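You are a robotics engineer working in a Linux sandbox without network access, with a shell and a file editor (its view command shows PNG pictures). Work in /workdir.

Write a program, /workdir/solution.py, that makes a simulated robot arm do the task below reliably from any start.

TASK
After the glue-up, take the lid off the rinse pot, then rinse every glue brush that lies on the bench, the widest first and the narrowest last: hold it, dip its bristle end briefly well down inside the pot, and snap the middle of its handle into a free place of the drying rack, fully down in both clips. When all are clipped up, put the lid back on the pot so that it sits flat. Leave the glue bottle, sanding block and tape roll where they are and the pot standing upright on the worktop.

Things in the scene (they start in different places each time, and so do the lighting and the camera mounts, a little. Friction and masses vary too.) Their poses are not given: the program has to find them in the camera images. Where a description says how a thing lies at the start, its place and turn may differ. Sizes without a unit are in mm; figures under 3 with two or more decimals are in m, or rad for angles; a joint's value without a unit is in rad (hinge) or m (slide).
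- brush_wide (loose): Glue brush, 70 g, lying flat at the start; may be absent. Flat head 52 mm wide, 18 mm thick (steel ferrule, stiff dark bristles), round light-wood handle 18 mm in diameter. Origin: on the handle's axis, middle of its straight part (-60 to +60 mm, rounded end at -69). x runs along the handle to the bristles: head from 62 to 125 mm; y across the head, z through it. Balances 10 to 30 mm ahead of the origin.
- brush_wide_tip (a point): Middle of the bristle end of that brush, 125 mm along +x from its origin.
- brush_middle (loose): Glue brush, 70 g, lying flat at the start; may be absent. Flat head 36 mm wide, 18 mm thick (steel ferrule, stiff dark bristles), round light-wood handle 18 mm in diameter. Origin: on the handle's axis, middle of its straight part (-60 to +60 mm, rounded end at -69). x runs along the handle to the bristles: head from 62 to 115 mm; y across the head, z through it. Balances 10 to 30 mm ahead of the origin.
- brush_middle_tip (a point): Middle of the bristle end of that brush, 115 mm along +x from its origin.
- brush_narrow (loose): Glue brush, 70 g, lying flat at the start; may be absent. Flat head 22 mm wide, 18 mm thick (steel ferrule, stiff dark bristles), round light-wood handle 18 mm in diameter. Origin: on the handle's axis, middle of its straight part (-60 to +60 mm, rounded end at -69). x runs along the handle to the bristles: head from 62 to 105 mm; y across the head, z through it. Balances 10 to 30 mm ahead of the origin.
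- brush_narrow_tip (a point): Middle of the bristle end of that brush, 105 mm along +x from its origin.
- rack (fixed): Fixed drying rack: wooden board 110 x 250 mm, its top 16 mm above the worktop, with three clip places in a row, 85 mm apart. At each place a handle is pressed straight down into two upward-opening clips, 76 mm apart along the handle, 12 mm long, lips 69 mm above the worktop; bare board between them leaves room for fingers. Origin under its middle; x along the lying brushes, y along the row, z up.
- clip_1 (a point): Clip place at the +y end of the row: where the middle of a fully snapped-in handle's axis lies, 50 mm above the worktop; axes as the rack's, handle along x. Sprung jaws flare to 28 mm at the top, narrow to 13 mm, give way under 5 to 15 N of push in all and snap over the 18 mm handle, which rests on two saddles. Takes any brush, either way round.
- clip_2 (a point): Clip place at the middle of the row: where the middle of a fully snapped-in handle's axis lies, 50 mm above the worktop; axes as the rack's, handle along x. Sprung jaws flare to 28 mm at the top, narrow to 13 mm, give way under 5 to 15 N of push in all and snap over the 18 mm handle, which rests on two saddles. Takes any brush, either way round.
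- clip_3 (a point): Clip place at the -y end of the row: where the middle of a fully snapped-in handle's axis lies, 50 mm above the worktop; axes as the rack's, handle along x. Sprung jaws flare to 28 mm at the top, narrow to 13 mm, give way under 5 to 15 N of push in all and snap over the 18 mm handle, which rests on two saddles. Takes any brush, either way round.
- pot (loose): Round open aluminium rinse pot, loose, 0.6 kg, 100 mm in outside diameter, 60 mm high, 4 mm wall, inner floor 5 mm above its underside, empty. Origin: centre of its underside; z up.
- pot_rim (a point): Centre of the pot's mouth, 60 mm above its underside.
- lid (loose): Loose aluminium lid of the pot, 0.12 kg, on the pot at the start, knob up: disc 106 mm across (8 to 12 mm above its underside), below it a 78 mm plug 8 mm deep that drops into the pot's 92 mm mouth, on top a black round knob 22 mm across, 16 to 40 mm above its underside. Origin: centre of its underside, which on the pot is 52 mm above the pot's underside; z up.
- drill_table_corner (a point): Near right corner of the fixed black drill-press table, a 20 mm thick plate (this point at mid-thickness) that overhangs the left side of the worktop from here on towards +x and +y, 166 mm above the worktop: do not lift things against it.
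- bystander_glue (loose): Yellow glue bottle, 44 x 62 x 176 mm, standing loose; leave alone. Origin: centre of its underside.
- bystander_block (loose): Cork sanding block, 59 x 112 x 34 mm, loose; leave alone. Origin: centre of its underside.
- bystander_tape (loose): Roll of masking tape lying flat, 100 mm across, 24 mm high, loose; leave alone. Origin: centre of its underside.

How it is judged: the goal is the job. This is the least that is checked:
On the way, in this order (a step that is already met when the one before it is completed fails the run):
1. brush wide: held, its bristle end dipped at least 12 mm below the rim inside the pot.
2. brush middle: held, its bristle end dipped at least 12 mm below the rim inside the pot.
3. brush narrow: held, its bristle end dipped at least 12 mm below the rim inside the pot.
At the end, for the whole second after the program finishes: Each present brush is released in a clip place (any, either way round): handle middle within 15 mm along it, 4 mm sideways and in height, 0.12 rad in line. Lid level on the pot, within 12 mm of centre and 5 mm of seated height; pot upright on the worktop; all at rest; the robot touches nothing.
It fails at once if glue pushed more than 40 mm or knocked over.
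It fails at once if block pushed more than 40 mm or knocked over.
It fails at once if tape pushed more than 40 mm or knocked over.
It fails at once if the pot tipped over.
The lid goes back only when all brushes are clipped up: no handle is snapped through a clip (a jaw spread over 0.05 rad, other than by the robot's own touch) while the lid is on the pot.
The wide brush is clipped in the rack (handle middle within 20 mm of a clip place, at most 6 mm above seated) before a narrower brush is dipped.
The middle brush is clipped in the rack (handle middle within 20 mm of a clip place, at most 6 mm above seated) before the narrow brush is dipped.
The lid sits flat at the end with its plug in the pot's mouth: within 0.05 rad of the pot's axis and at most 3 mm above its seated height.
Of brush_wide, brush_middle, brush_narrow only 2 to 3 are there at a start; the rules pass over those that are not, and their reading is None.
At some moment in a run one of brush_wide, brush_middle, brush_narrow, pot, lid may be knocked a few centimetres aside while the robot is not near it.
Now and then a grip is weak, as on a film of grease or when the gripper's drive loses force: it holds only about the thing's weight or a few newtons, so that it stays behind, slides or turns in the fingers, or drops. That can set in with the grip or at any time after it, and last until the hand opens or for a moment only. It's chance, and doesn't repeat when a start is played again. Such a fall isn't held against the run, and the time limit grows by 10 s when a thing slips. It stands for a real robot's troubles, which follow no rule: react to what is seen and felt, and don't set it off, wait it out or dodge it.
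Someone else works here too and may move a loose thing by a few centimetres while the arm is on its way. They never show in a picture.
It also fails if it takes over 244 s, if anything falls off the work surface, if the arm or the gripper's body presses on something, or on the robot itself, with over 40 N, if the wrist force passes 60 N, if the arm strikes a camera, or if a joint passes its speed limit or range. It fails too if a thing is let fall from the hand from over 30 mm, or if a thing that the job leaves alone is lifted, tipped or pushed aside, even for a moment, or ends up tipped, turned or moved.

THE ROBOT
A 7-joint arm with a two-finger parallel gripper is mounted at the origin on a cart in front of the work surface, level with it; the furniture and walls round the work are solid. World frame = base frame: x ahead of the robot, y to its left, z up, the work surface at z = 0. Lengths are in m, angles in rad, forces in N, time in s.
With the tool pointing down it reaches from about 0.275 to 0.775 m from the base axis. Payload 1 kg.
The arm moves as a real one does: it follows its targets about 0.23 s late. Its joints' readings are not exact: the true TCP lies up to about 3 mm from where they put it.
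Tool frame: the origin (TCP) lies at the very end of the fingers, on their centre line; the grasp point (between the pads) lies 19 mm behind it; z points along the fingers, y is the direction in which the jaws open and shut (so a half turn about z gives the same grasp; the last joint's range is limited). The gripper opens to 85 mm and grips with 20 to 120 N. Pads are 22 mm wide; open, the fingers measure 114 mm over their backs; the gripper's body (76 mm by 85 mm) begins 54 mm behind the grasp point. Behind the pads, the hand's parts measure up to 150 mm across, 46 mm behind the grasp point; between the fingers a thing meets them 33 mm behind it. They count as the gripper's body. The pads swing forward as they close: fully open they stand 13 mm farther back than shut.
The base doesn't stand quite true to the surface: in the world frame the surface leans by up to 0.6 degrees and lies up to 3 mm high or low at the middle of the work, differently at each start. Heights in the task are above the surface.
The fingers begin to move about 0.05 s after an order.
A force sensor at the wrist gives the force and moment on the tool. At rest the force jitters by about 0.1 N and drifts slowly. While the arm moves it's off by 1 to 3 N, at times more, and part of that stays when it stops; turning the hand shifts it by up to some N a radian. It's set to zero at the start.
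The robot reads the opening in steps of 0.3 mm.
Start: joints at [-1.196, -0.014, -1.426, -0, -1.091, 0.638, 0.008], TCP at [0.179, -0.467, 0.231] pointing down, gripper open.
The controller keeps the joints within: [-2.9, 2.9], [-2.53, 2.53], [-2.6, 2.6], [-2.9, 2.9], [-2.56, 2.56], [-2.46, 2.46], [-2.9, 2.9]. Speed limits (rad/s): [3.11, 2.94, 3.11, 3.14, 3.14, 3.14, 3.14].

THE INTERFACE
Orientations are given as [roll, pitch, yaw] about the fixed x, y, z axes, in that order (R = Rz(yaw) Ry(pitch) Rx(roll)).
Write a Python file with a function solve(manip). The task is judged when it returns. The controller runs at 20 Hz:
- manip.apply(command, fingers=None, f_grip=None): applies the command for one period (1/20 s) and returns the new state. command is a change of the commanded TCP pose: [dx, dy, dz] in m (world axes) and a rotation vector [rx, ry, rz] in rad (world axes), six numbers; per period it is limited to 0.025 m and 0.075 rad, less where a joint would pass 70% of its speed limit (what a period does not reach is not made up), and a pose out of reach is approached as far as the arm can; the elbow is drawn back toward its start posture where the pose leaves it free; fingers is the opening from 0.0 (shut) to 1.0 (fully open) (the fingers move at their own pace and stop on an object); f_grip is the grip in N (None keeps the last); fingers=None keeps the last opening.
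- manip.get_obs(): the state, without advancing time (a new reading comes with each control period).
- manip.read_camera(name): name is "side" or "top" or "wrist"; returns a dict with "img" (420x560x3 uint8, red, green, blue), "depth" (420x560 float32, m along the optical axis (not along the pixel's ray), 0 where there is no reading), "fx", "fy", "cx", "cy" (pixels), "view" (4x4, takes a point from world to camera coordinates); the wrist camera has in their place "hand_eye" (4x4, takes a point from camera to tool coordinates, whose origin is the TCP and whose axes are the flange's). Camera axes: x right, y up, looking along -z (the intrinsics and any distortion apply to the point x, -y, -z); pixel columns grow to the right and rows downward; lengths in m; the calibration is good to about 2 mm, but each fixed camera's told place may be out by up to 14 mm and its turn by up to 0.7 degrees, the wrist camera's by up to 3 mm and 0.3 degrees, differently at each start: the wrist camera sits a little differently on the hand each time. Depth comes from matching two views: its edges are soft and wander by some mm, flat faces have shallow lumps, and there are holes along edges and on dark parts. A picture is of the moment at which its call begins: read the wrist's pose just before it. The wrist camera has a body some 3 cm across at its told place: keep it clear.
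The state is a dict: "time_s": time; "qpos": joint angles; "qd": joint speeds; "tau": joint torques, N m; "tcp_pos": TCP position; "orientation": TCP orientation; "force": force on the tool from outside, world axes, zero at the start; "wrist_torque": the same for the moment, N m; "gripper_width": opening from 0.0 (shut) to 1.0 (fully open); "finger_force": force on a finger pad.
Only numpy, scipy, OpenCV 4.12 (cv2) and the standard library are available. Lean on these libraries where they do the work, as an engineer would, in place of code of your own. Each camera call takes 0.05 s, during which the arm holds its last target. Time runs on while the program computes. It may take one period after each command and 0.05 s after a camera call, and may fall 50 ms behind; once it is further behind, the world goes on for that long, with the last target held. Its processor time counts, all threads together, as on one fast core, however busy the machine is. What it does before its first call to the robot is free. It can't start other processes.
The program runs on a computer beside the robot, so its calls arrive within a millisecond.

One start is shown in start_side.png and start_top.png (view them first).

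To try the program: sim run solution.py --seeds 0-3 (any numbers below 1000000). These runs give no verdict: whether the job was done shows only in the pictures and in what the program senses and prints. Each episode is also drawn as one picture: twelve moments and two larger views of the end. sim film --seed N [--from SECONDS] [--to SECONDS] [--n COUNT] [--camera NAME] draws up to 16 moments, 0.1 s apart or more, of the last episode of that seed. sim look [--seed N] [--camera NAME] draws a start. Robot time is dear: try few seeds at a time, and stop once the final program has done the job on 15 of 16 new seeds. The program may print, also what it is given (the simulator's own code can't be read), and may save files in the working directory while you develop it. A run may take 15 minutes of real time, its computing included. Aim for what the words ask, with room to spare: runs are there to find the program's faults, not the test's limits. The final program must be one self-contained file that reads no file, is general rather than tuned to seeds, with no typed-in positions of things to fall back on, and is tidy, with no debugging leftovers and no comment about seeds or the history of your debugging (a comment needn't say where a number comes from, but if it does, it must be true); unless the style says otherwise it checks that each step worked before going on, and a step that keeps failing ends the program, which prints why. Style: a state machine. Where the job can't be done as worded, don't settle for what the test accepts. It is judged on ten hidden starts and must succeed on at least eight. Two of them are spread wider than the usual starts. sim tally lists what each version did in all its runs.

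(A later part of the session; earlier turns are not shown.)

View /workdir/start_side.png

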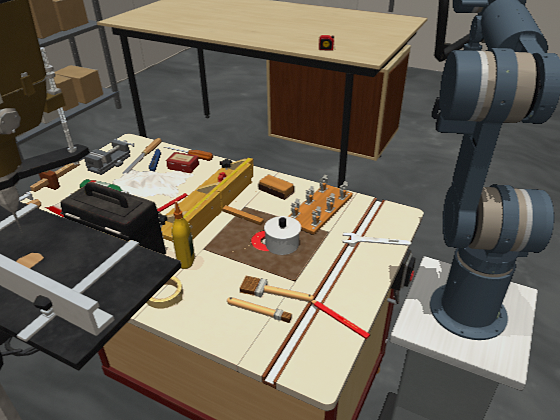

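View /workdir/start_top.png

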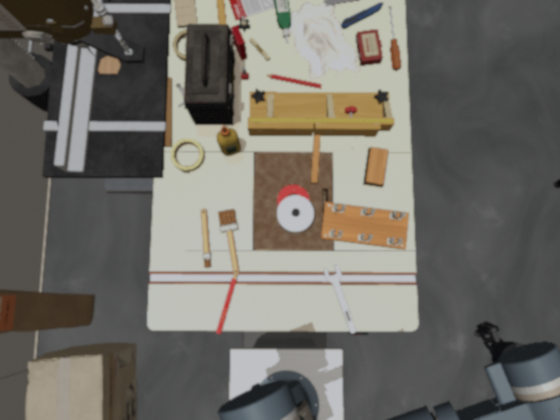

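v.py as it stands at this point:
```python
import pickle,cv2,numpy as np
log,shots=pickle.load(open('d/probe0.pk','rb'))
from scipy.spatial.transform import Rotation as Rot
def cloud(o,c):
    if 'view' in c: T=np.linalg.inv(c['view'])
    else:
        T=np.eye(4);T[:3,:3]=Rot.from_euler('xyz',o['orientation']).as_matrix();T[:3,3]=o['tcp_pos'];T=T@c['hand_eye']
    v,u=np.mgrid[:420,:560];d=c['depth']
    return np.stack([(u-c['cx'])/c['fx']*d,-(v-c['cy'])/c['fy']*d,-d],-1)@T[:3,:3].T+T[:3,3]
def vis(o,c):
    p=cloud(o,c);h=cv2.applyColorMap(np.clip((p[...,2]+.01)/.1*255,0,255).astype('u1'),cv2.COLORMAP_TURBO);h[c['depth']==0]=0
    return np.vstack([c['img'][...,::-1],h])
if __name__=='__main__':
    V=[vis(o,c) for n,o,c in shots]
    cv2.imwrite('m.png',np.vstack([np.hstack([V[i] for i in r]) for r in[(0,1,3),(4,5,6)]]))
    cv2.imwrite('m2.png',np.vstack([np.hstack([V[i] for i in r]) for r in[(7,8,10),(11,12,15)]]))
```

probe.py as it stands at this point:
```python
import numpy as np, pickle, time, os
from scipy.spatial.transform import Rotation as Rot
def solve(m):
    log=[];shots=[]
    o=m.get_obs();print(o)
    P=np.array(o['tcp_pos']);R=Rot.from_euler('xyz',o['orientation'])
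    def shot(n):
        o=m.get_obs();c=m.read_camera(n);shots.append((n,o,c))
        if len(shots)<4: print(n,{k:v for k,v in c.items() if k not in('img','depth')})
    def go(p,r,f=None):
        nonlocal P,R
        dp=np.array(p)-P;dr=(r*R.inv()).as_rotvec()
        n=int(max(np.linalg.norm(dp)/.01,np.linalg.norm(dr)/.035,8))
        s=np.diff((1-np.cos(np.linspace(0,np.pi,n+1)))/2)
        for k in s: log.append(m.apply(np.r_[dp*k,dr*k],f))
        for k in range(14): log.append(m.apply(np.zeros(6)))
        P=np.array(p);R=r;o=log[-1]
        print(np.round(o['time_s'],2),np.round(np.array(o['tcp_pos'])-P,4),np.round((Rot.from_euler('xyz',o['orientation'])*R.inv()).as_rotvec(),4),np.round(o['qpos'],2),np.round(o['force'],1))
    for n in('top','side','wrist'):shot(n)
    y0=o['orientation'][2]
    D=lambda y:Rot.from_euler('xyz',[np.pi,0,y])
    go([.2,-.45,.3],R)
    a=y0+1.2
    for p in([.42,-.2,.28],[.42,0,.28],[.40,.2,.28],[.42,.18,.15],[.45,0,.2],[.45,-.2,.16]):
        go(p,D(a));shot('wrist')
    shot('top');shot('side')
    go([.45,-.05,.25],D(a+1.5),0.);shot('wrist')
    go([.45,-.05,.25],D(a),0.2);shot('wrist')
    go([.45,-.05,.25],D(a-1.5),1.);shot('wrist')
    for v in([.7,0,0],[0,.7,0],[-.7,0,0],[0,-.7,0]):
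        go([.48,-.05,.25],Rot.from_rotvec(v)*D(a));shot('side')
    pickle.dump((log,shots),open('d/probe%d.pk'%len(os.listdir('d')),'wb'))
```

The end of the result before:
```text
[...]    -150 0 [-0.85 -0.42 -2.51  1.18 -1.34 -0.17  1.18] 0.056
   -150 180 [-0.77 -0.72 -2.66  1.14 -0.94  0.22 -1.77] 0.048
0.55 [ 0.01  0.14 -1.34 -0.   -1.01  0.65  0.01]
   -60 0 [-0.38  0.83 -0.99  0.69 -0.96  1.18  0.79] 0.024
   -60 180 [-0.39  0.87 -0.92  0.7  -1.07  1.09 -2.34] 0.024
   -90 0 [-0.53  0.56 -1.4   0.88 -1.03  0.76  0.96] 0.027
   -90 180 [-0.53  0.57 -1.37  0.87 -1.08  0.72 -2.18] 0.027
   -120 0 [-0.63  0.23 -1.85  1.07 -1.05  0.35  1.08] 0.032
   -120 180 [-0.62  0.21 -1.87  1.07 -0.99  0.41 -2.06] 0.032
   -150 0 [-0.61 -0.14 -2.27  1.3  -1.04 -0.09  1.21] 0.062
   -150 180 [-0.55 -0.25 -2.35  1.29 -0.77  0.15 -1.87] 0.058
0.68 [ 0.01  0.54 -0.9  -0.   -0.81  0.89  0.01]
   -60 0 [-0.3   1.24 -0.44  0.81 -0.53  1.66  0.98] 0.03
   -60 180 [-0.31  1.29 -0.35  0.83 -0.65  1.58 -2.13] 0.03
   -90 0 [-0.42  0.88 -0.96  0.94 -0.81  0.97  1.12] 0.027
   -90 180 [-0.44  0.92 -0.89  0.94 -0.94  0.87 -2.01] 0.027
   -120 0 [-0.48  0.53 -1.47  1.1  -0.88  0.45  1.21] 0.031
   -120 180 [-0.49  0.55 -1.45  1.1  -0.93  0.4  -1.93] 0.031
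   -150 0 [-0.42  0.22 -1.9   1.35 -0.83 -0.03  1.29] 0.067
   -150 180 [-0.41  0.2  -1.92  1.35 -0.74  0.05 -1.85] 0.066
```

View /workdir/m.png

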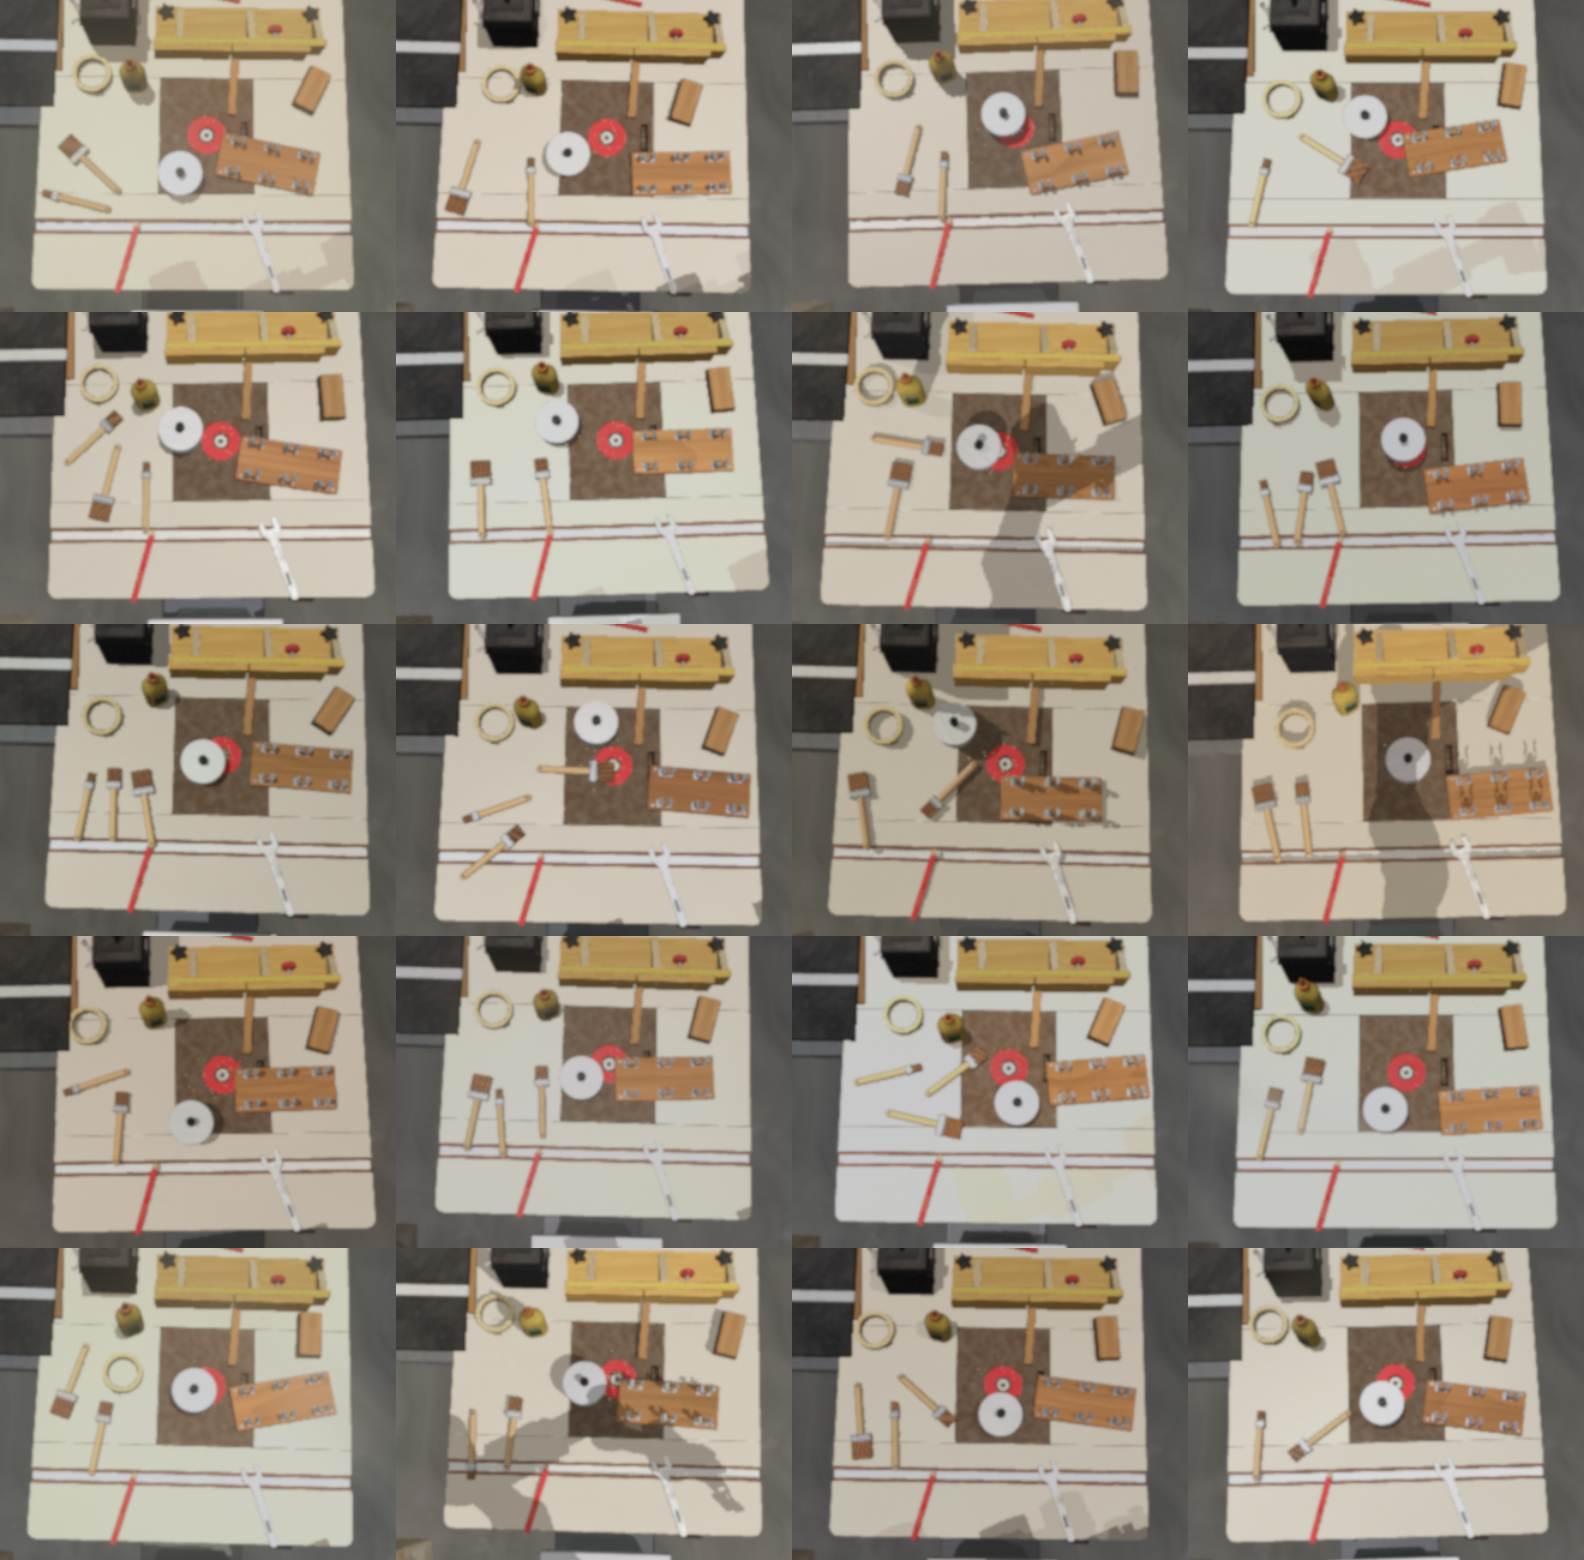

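```bash
cd /workdir; python3 - <<'E'
s=open('probe.py').read()
s=s[:s.index("    for n in('top'")].replace(";print(o)","").replace("len(shots)<4","0")+'''
    shot('top')
    D=lambda y:Rot.from_euler('xyz',[np.pi,0,y])
    for y in(-.2,0,.2):
        go([.42,y,.31],Rot.from_rotvec([0,-.33,0])*D(0));shot('wrist')
    pickle.dump((log,shots),open('d/s%d.pk'%int(shots[0][2]['fx']*1000),'wb'))
'''
open('probe2.py','w').write(s)
E
sim run probe2.py --seeds 104,110,111,113,114,116,117 | grep -v '^    '; cat > v2.py <<'E'
from v import *
import glob
R=[]
for f in sorted(glob.glob('d/s*.pk')):
    s=pickle.load(open(f,'rb'))[1]
    R.append(np.hstack([s[1][2]['img'][...,::-1],s[3][2]['img'][...,::-1],vis(*s[3][1:])[420:]]))
cv2.imwrite('m.png',np.vstack(R[:4]));cv2.imwrite('m2.png',np.vstack(R[4:]))
E
python3 v2.py
```

View /workdir/m.png

View /workdir/m2.png

```text
seed 104: ran (7.4 s)
  peaks (forces smoothed over 0.04 s; joint_speed as a share of its limit): {'wrist_N': 0.86, 'joint_speed': 0.3}
  printed:
seed 110: ran (7.4 s)
  peaks (forces smoothed over 0.04 s; joint_speed as a share of its limit): {'wrist_N': 0.86, 'joint_speed': 0.3}
  printed:
seed 111: ran (7.4 s)
  peaks (forces smoothed over 0.04 s; joint_speed as a share of its limit): {'wrist_N': 0.86, 'joint_speed': 0.3}
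  printed:
seed 113: ran (7.4 s)
  peaks (forces smoothed over 0.04 s; joint_speed as a share of its limit): {'wrist_N': 0.87, 'joint_speed': 0.3}
  printed:
seed 114: ran (7.4 s)
  peaks (forces smoothed over 0.04 s; joint_speed as a share of its limit): {'wrist_N': 0.86, 'joint_speed': 0.3}
  printed:
seed 116: ran (7.4 s)
  peaks (forces smoothed over 0.04 s; joint_speed as a share of its limit): {'wrist_N': 0.86, 'joint_speed': 0.3}
  printed:
seed 117: ran (7.4 s)
  peaks (forces smoothed over 0.04 s; joint_speed as a share of its limit): {'wrist_N': 0.86, 'joint_speed': 0.3}
  printed:
seed 104 drawn, picture: /workdir/pics/film_8_104.png
seed 110 drawn, picture: /workdir/pics/film_8_110.png
seed 111 drawn, picture: /workdir/pics/film_8_111.png
seed 113 drawn, picture: /workdir/pics/film_8_113.png
seed 114 drawn, picture: /workdir/pics/film_8_114.png
seed 116 drawn, picture: /workdir/pics/film_8_116.png
seed 117 drawn, picture: /workdir/pics/film_8_117.png
7 run
Traceback (most recent call last):
  File "/workdir/v2.py", line 7, in <module>
    cv2.imwrite('m.png',np.vstack(R[:4]));cv2.imwrite('m2.png',np.vstack(R[4:]))
                                                               ~~~~~~~~~^^^^^^^
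ValueError: need at least one array to concatenate
```

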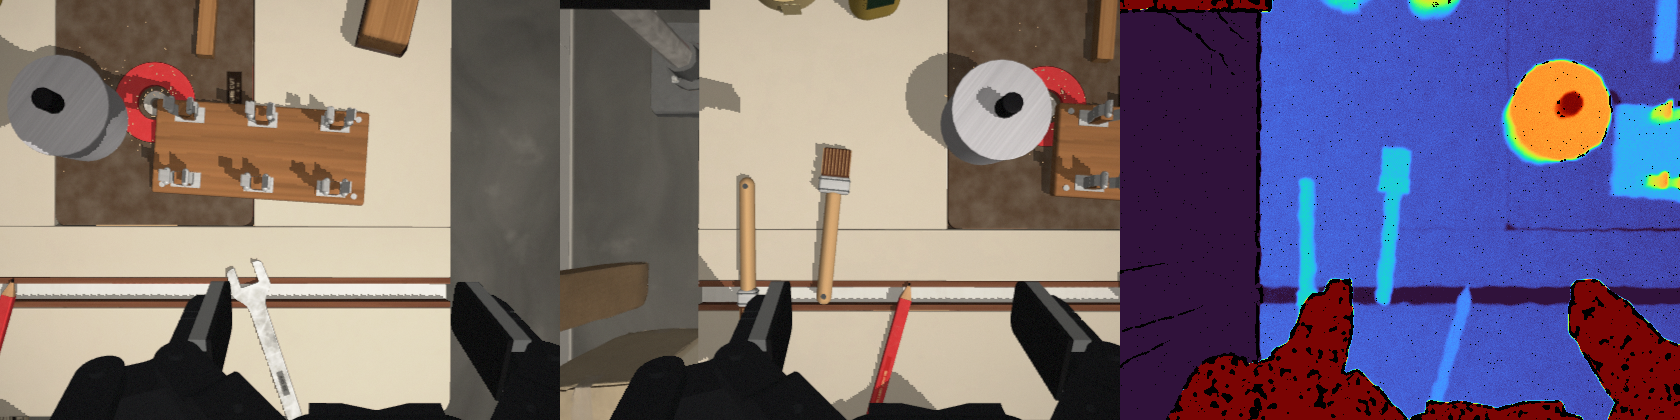

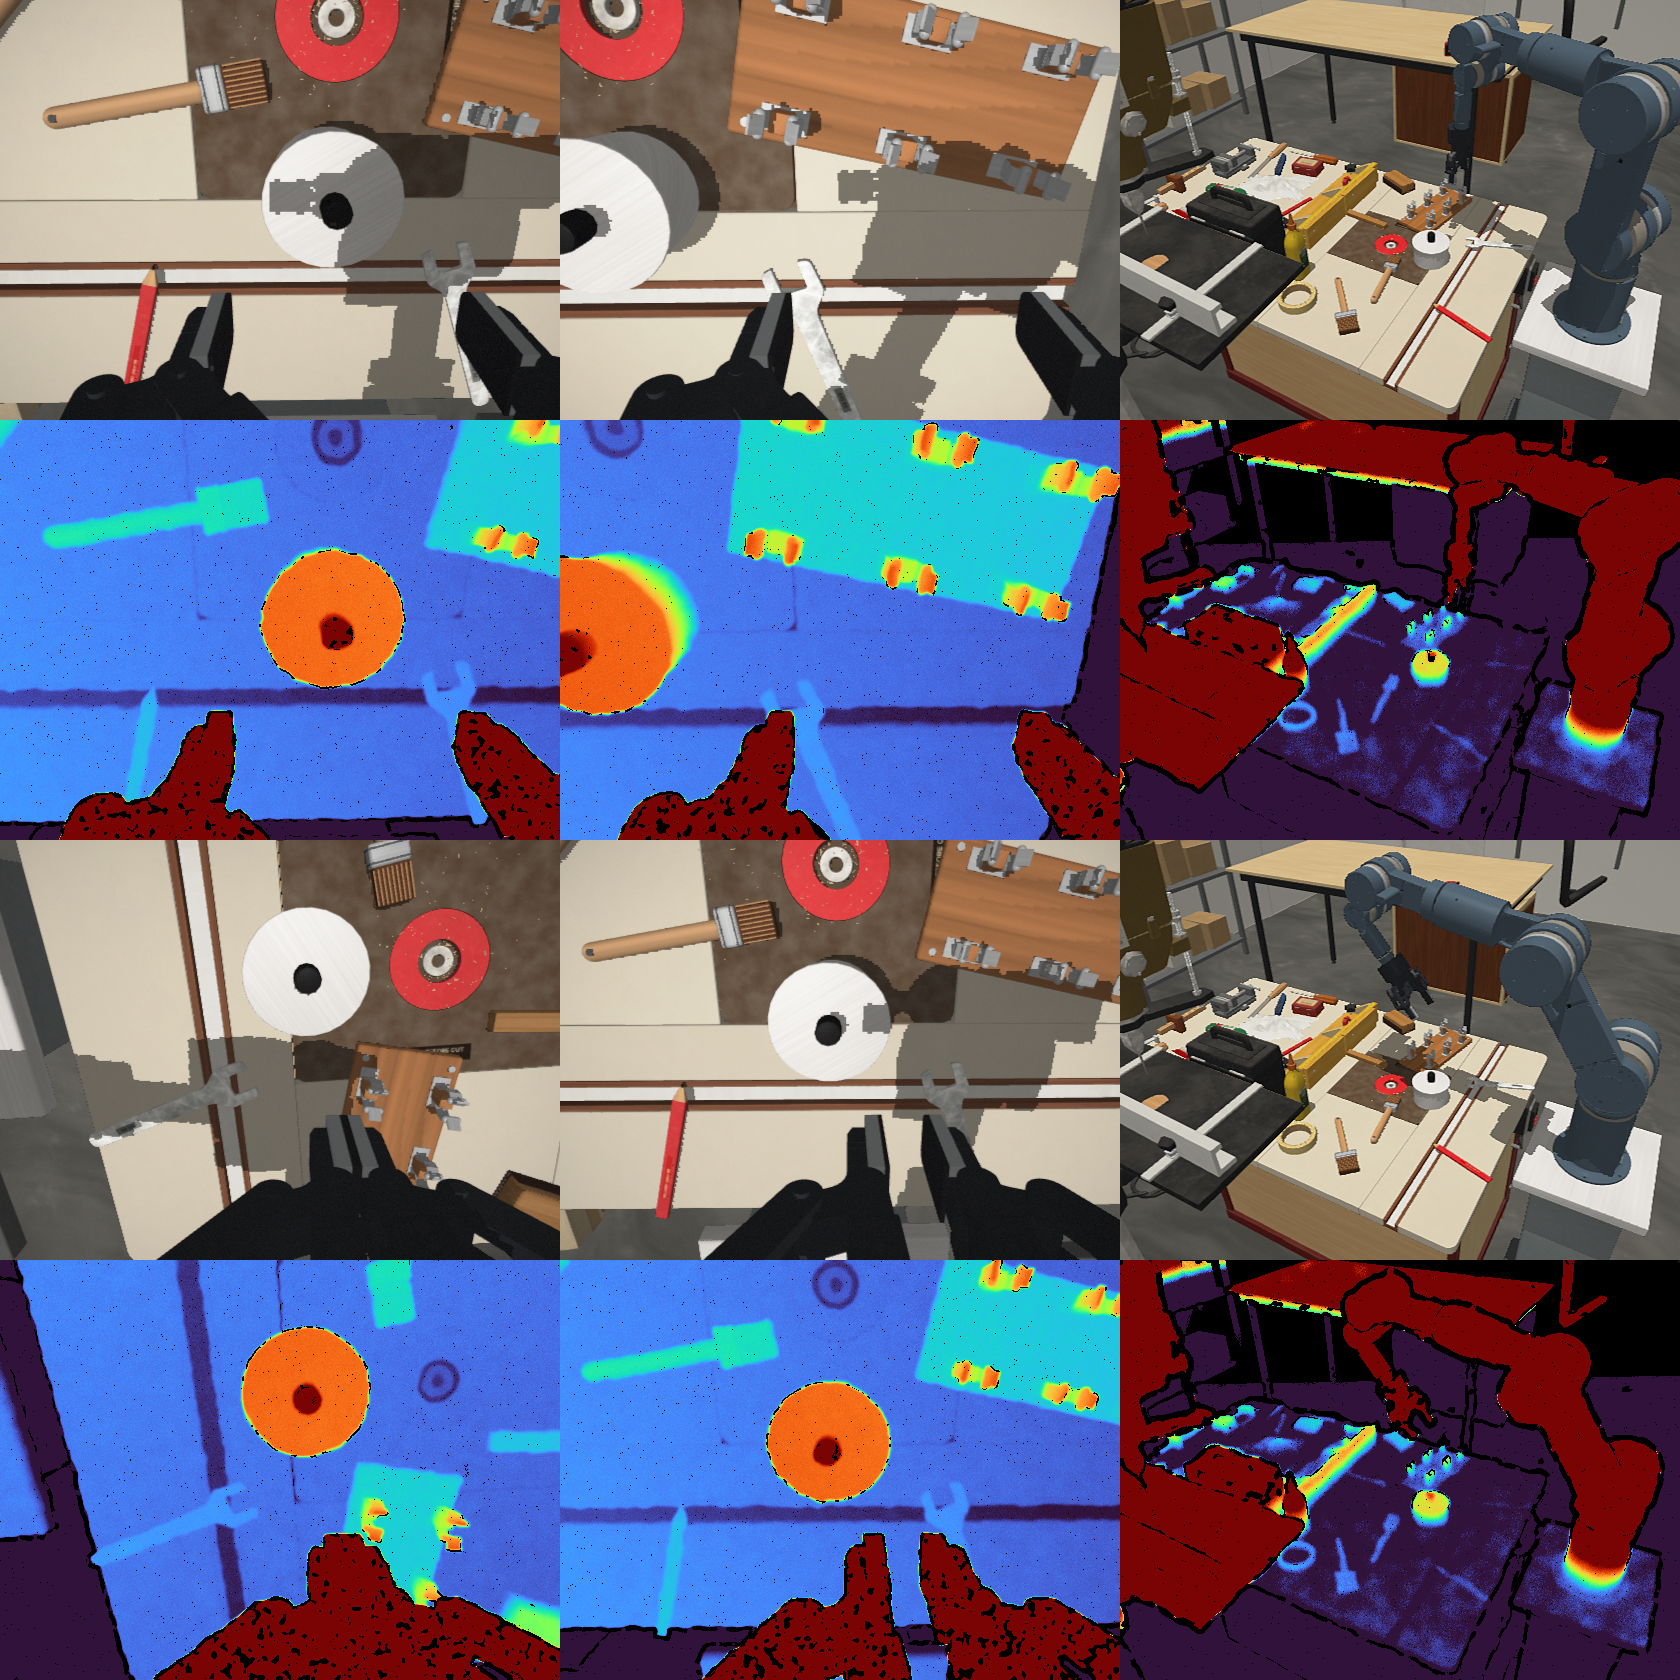

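```bash
cd /workdir; rm d/s*.pk; python3 - <<'E'
s=open('probe.py').read()
s=s[:s.index("    for n in('top'")].replace(";print(o)","").replace("len(shots)<4","0")+'''
    D=lambda y:Rot.from_euler('xyz',[np.pi,0,y])
    for x,y,t in((.44,-.2,.33),(.52,-.02,.45),(.54,.2,.5),(.38,.2,.33),(.34,-.04,.2)):
        go([x,y,.31],Rot.from_rotvec([0,-t,0])*D(0));shot('wrist')
    if len(os.listdir('d'))<2 and abs(shots[0][2]['hand_eye'][0,3]-.0834333721)<1e-6:
        go([.3,0,.15],D(0),0.);shot('wrist');go([.3,0,.012],D(0),0.);f0=log[-1]['force'][2];z=.012
        for i in range(60):
            o=m.apply([0,0,-.0004,0,0,0]);z-=.0004;print('T',round(z,4),o['tcp_pos'].round(4),o['force'].round(1),o['finger_force'],o['gripper_width'])
            if o['force'][2]-f0>4:break
        for i in range(10):
            o=m.apply([0]*6);print('T',round(z,4),o['tcp_pos'].round(4),o['force'].round(1))
    pickle.dump((log,shots),open('d/s%d.pk'%int(shots[0][2]['hand_eye'][0,3]*1e7),'wb'))
'''
open('probe2.py','w').write(s)
E
sim run probe2.py --seeds 0 | tail -32;  sim run probe2.py --seeds 104,110,111,114,116 | grep -c ran; ls d; cat > v2.py <<'E'
from v import *
import glob
R=[]
for f in sorted(glob.glob('d/s*.pk')):
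    s=pickle.load(open(f,'rb'))[1];print(s[0][2]['hand_eye'][:3,3],s[0][2]['hand_eye'][:3,2])
    R.append(np.hstack([s[2][2]['img'][...,::-1],s[3][2]['img'][...,::-1],vis(*s[2][1:])[420:]]))
cv2.imwrite('m.png',np.vstack(R[:3]));cv2.imwrite('m2.png',np.vstack(R[3:]))
E
python3 v2.py
```

View /workdir/m.png

View /workdir/m2.png

```text
    T 0.0072 [ 3.001e-01 -3.000e-04  9.500e-03] [-4.  -1.6  0.3] 0.0 0.0
    T 0.0068 [ 0.3    -0.0003  0.0091] [-4.  -1.7  0.2] 0.0 0.0
    T 0.0064 [ 0.2998 -0.0003  0.0088] [-3.9 -2.  -0.4] 0.0 0.0
    T 0.006 [ 0.2997 -0.0003  0.0084] [-3.9 -1.8  0.3] 0.0 0.0
    T 0.0056 [ 0.2995 -0.0003  0.008 ] [-4.1 -1.8  0.1] 0.0 0.0
    T 0.0052 [ 0.2994 -0.0003  0.0076] [-4.3 -1.4  0.5] 0.0 0.0
    T 0.0048 [ 0.2992 -0.0003  0.0071] [-4.2 -1.6 -0. ] 0.0 0.0
    T 0.0044 [ 0.2992 -0.0003  0.0067] [-4.3 -1.5  0.1] 0.0 0.0
    T 0.004 [ 0.2994 -0.0003  0.0063] [-4.3 -1.7 -0.1] 0.0 0.0
    T 0.0036 [ 0.2996 -0.0003  0.006 ] [-4.2 -1.6 -0.1] 0.0 0.0
    T 0.0032 [ 0.2997 -0.0003  0.0056] [-4.  -1.8 -0. ] 0.0 0.0
    T 0.0028 [ 0.2998 -0.0003  0.0052] [-4.3 -1.7  0.2] 0.0 0.0
    T 0.0024 [ 0.2999 -0.0003  0.0048] [-4.4 -2.1  0.3] 0.0 0.0
    T 0.002 [ 0.2999 -0.0003  0.0044] [-4.2 -1.7  0.1] 0.0 0.0
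    T 0.0016 [ 0.2999 -0.0003  0.004 ] [-4.3 -1.9  0.3] 0.0 0.0
    T 0.0012 [ 0.3    -0.0003  0.0036] [-4.6 -1.7  0.3] 0.0 0.0
    T 0.0008 [ 0.3    -0.0003  0.0032] [-4.1 -1.5  0.4] 0.0 0.0
    T 0.0004 [ 0.3    -0.0003  0.0028] [-4.4 -1.4  0.1] 0.0 0.0
    T 0.0 [ 0.3    -0.0003  0.0024] [-4.4 -1.5  0.8] 0.11987971469352487 0.0
    T -0.0004 [ 0.3    -0.0003  0.0023] [-5.6 -0.6 20.6] 10.203828744124621 0.0
    T -0.0004 [ 0.3    -0.0003  0.0022] [-6.6 -0.7 28.7]
    T -0.0004 [ 0.3    -0.0003  0.0022] [-7.6 -0.8 34. ]
    T -0.0004 [ 3.001e-01 -3.000e-04  2.200e-03] [-7.9 -0.6 39.4]
    T -0.0004 [ 0.3    -0.0003  0.0022] [-9.2 -0.8 44.5]
    T -0.0004 [ 0.3    -0.0003  0.0022] [-9.1 -0.7 46.8]
    T -0.0004 [ 3.001e-01 -3.000e-04  2.100e-03] [-10.5  -0.7  50. ]
    T -0.0004 [ 3.001e-01 -3.000e-04  2.100e-03] [-10.3  -0.4  51.8]
    T -0.0004 [ 0.3    -0.0003  0.0021] [-11.2  -0.5  54.5]
    T -0.0004 [ 3.001e-01 -3.000e-04  2.100e-03] [-11.1  -0.3  56.1]
    T -0.0004 [ 3.001e-01 -3.000e-04  2.100e-03] [-11.2  -0.6  57.2]
seed 0 drawn, picture: /workdir/pics/film_9_0.png
1 run
5
probe0.pk
s834268.pk
s834310.pk
s834321.pk
s834333.pk
s834348.pk
[ 0.08342683 -0.02089198 -0.14225428] [ 0.32623677  0.00096276 -0.9452876 ]
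[ 0.083431   -0.02089369 -0.14225268] [ 0.32623677  0.00096276 -0.9452876 ]
[ 0.0834321  -0.02089493 -0.14225468] [ 0.32623677  0.00096276 -0.9452876 ]
[ 0.08343337 -0.02089292 -0.14224655] [ 0.32623677  0.00096276 -0.9452876 ]
[ 0.08343483 -0.02089553 -0.14225207] [ 0.32623677  0.00096276 -0.9452876 ]
```

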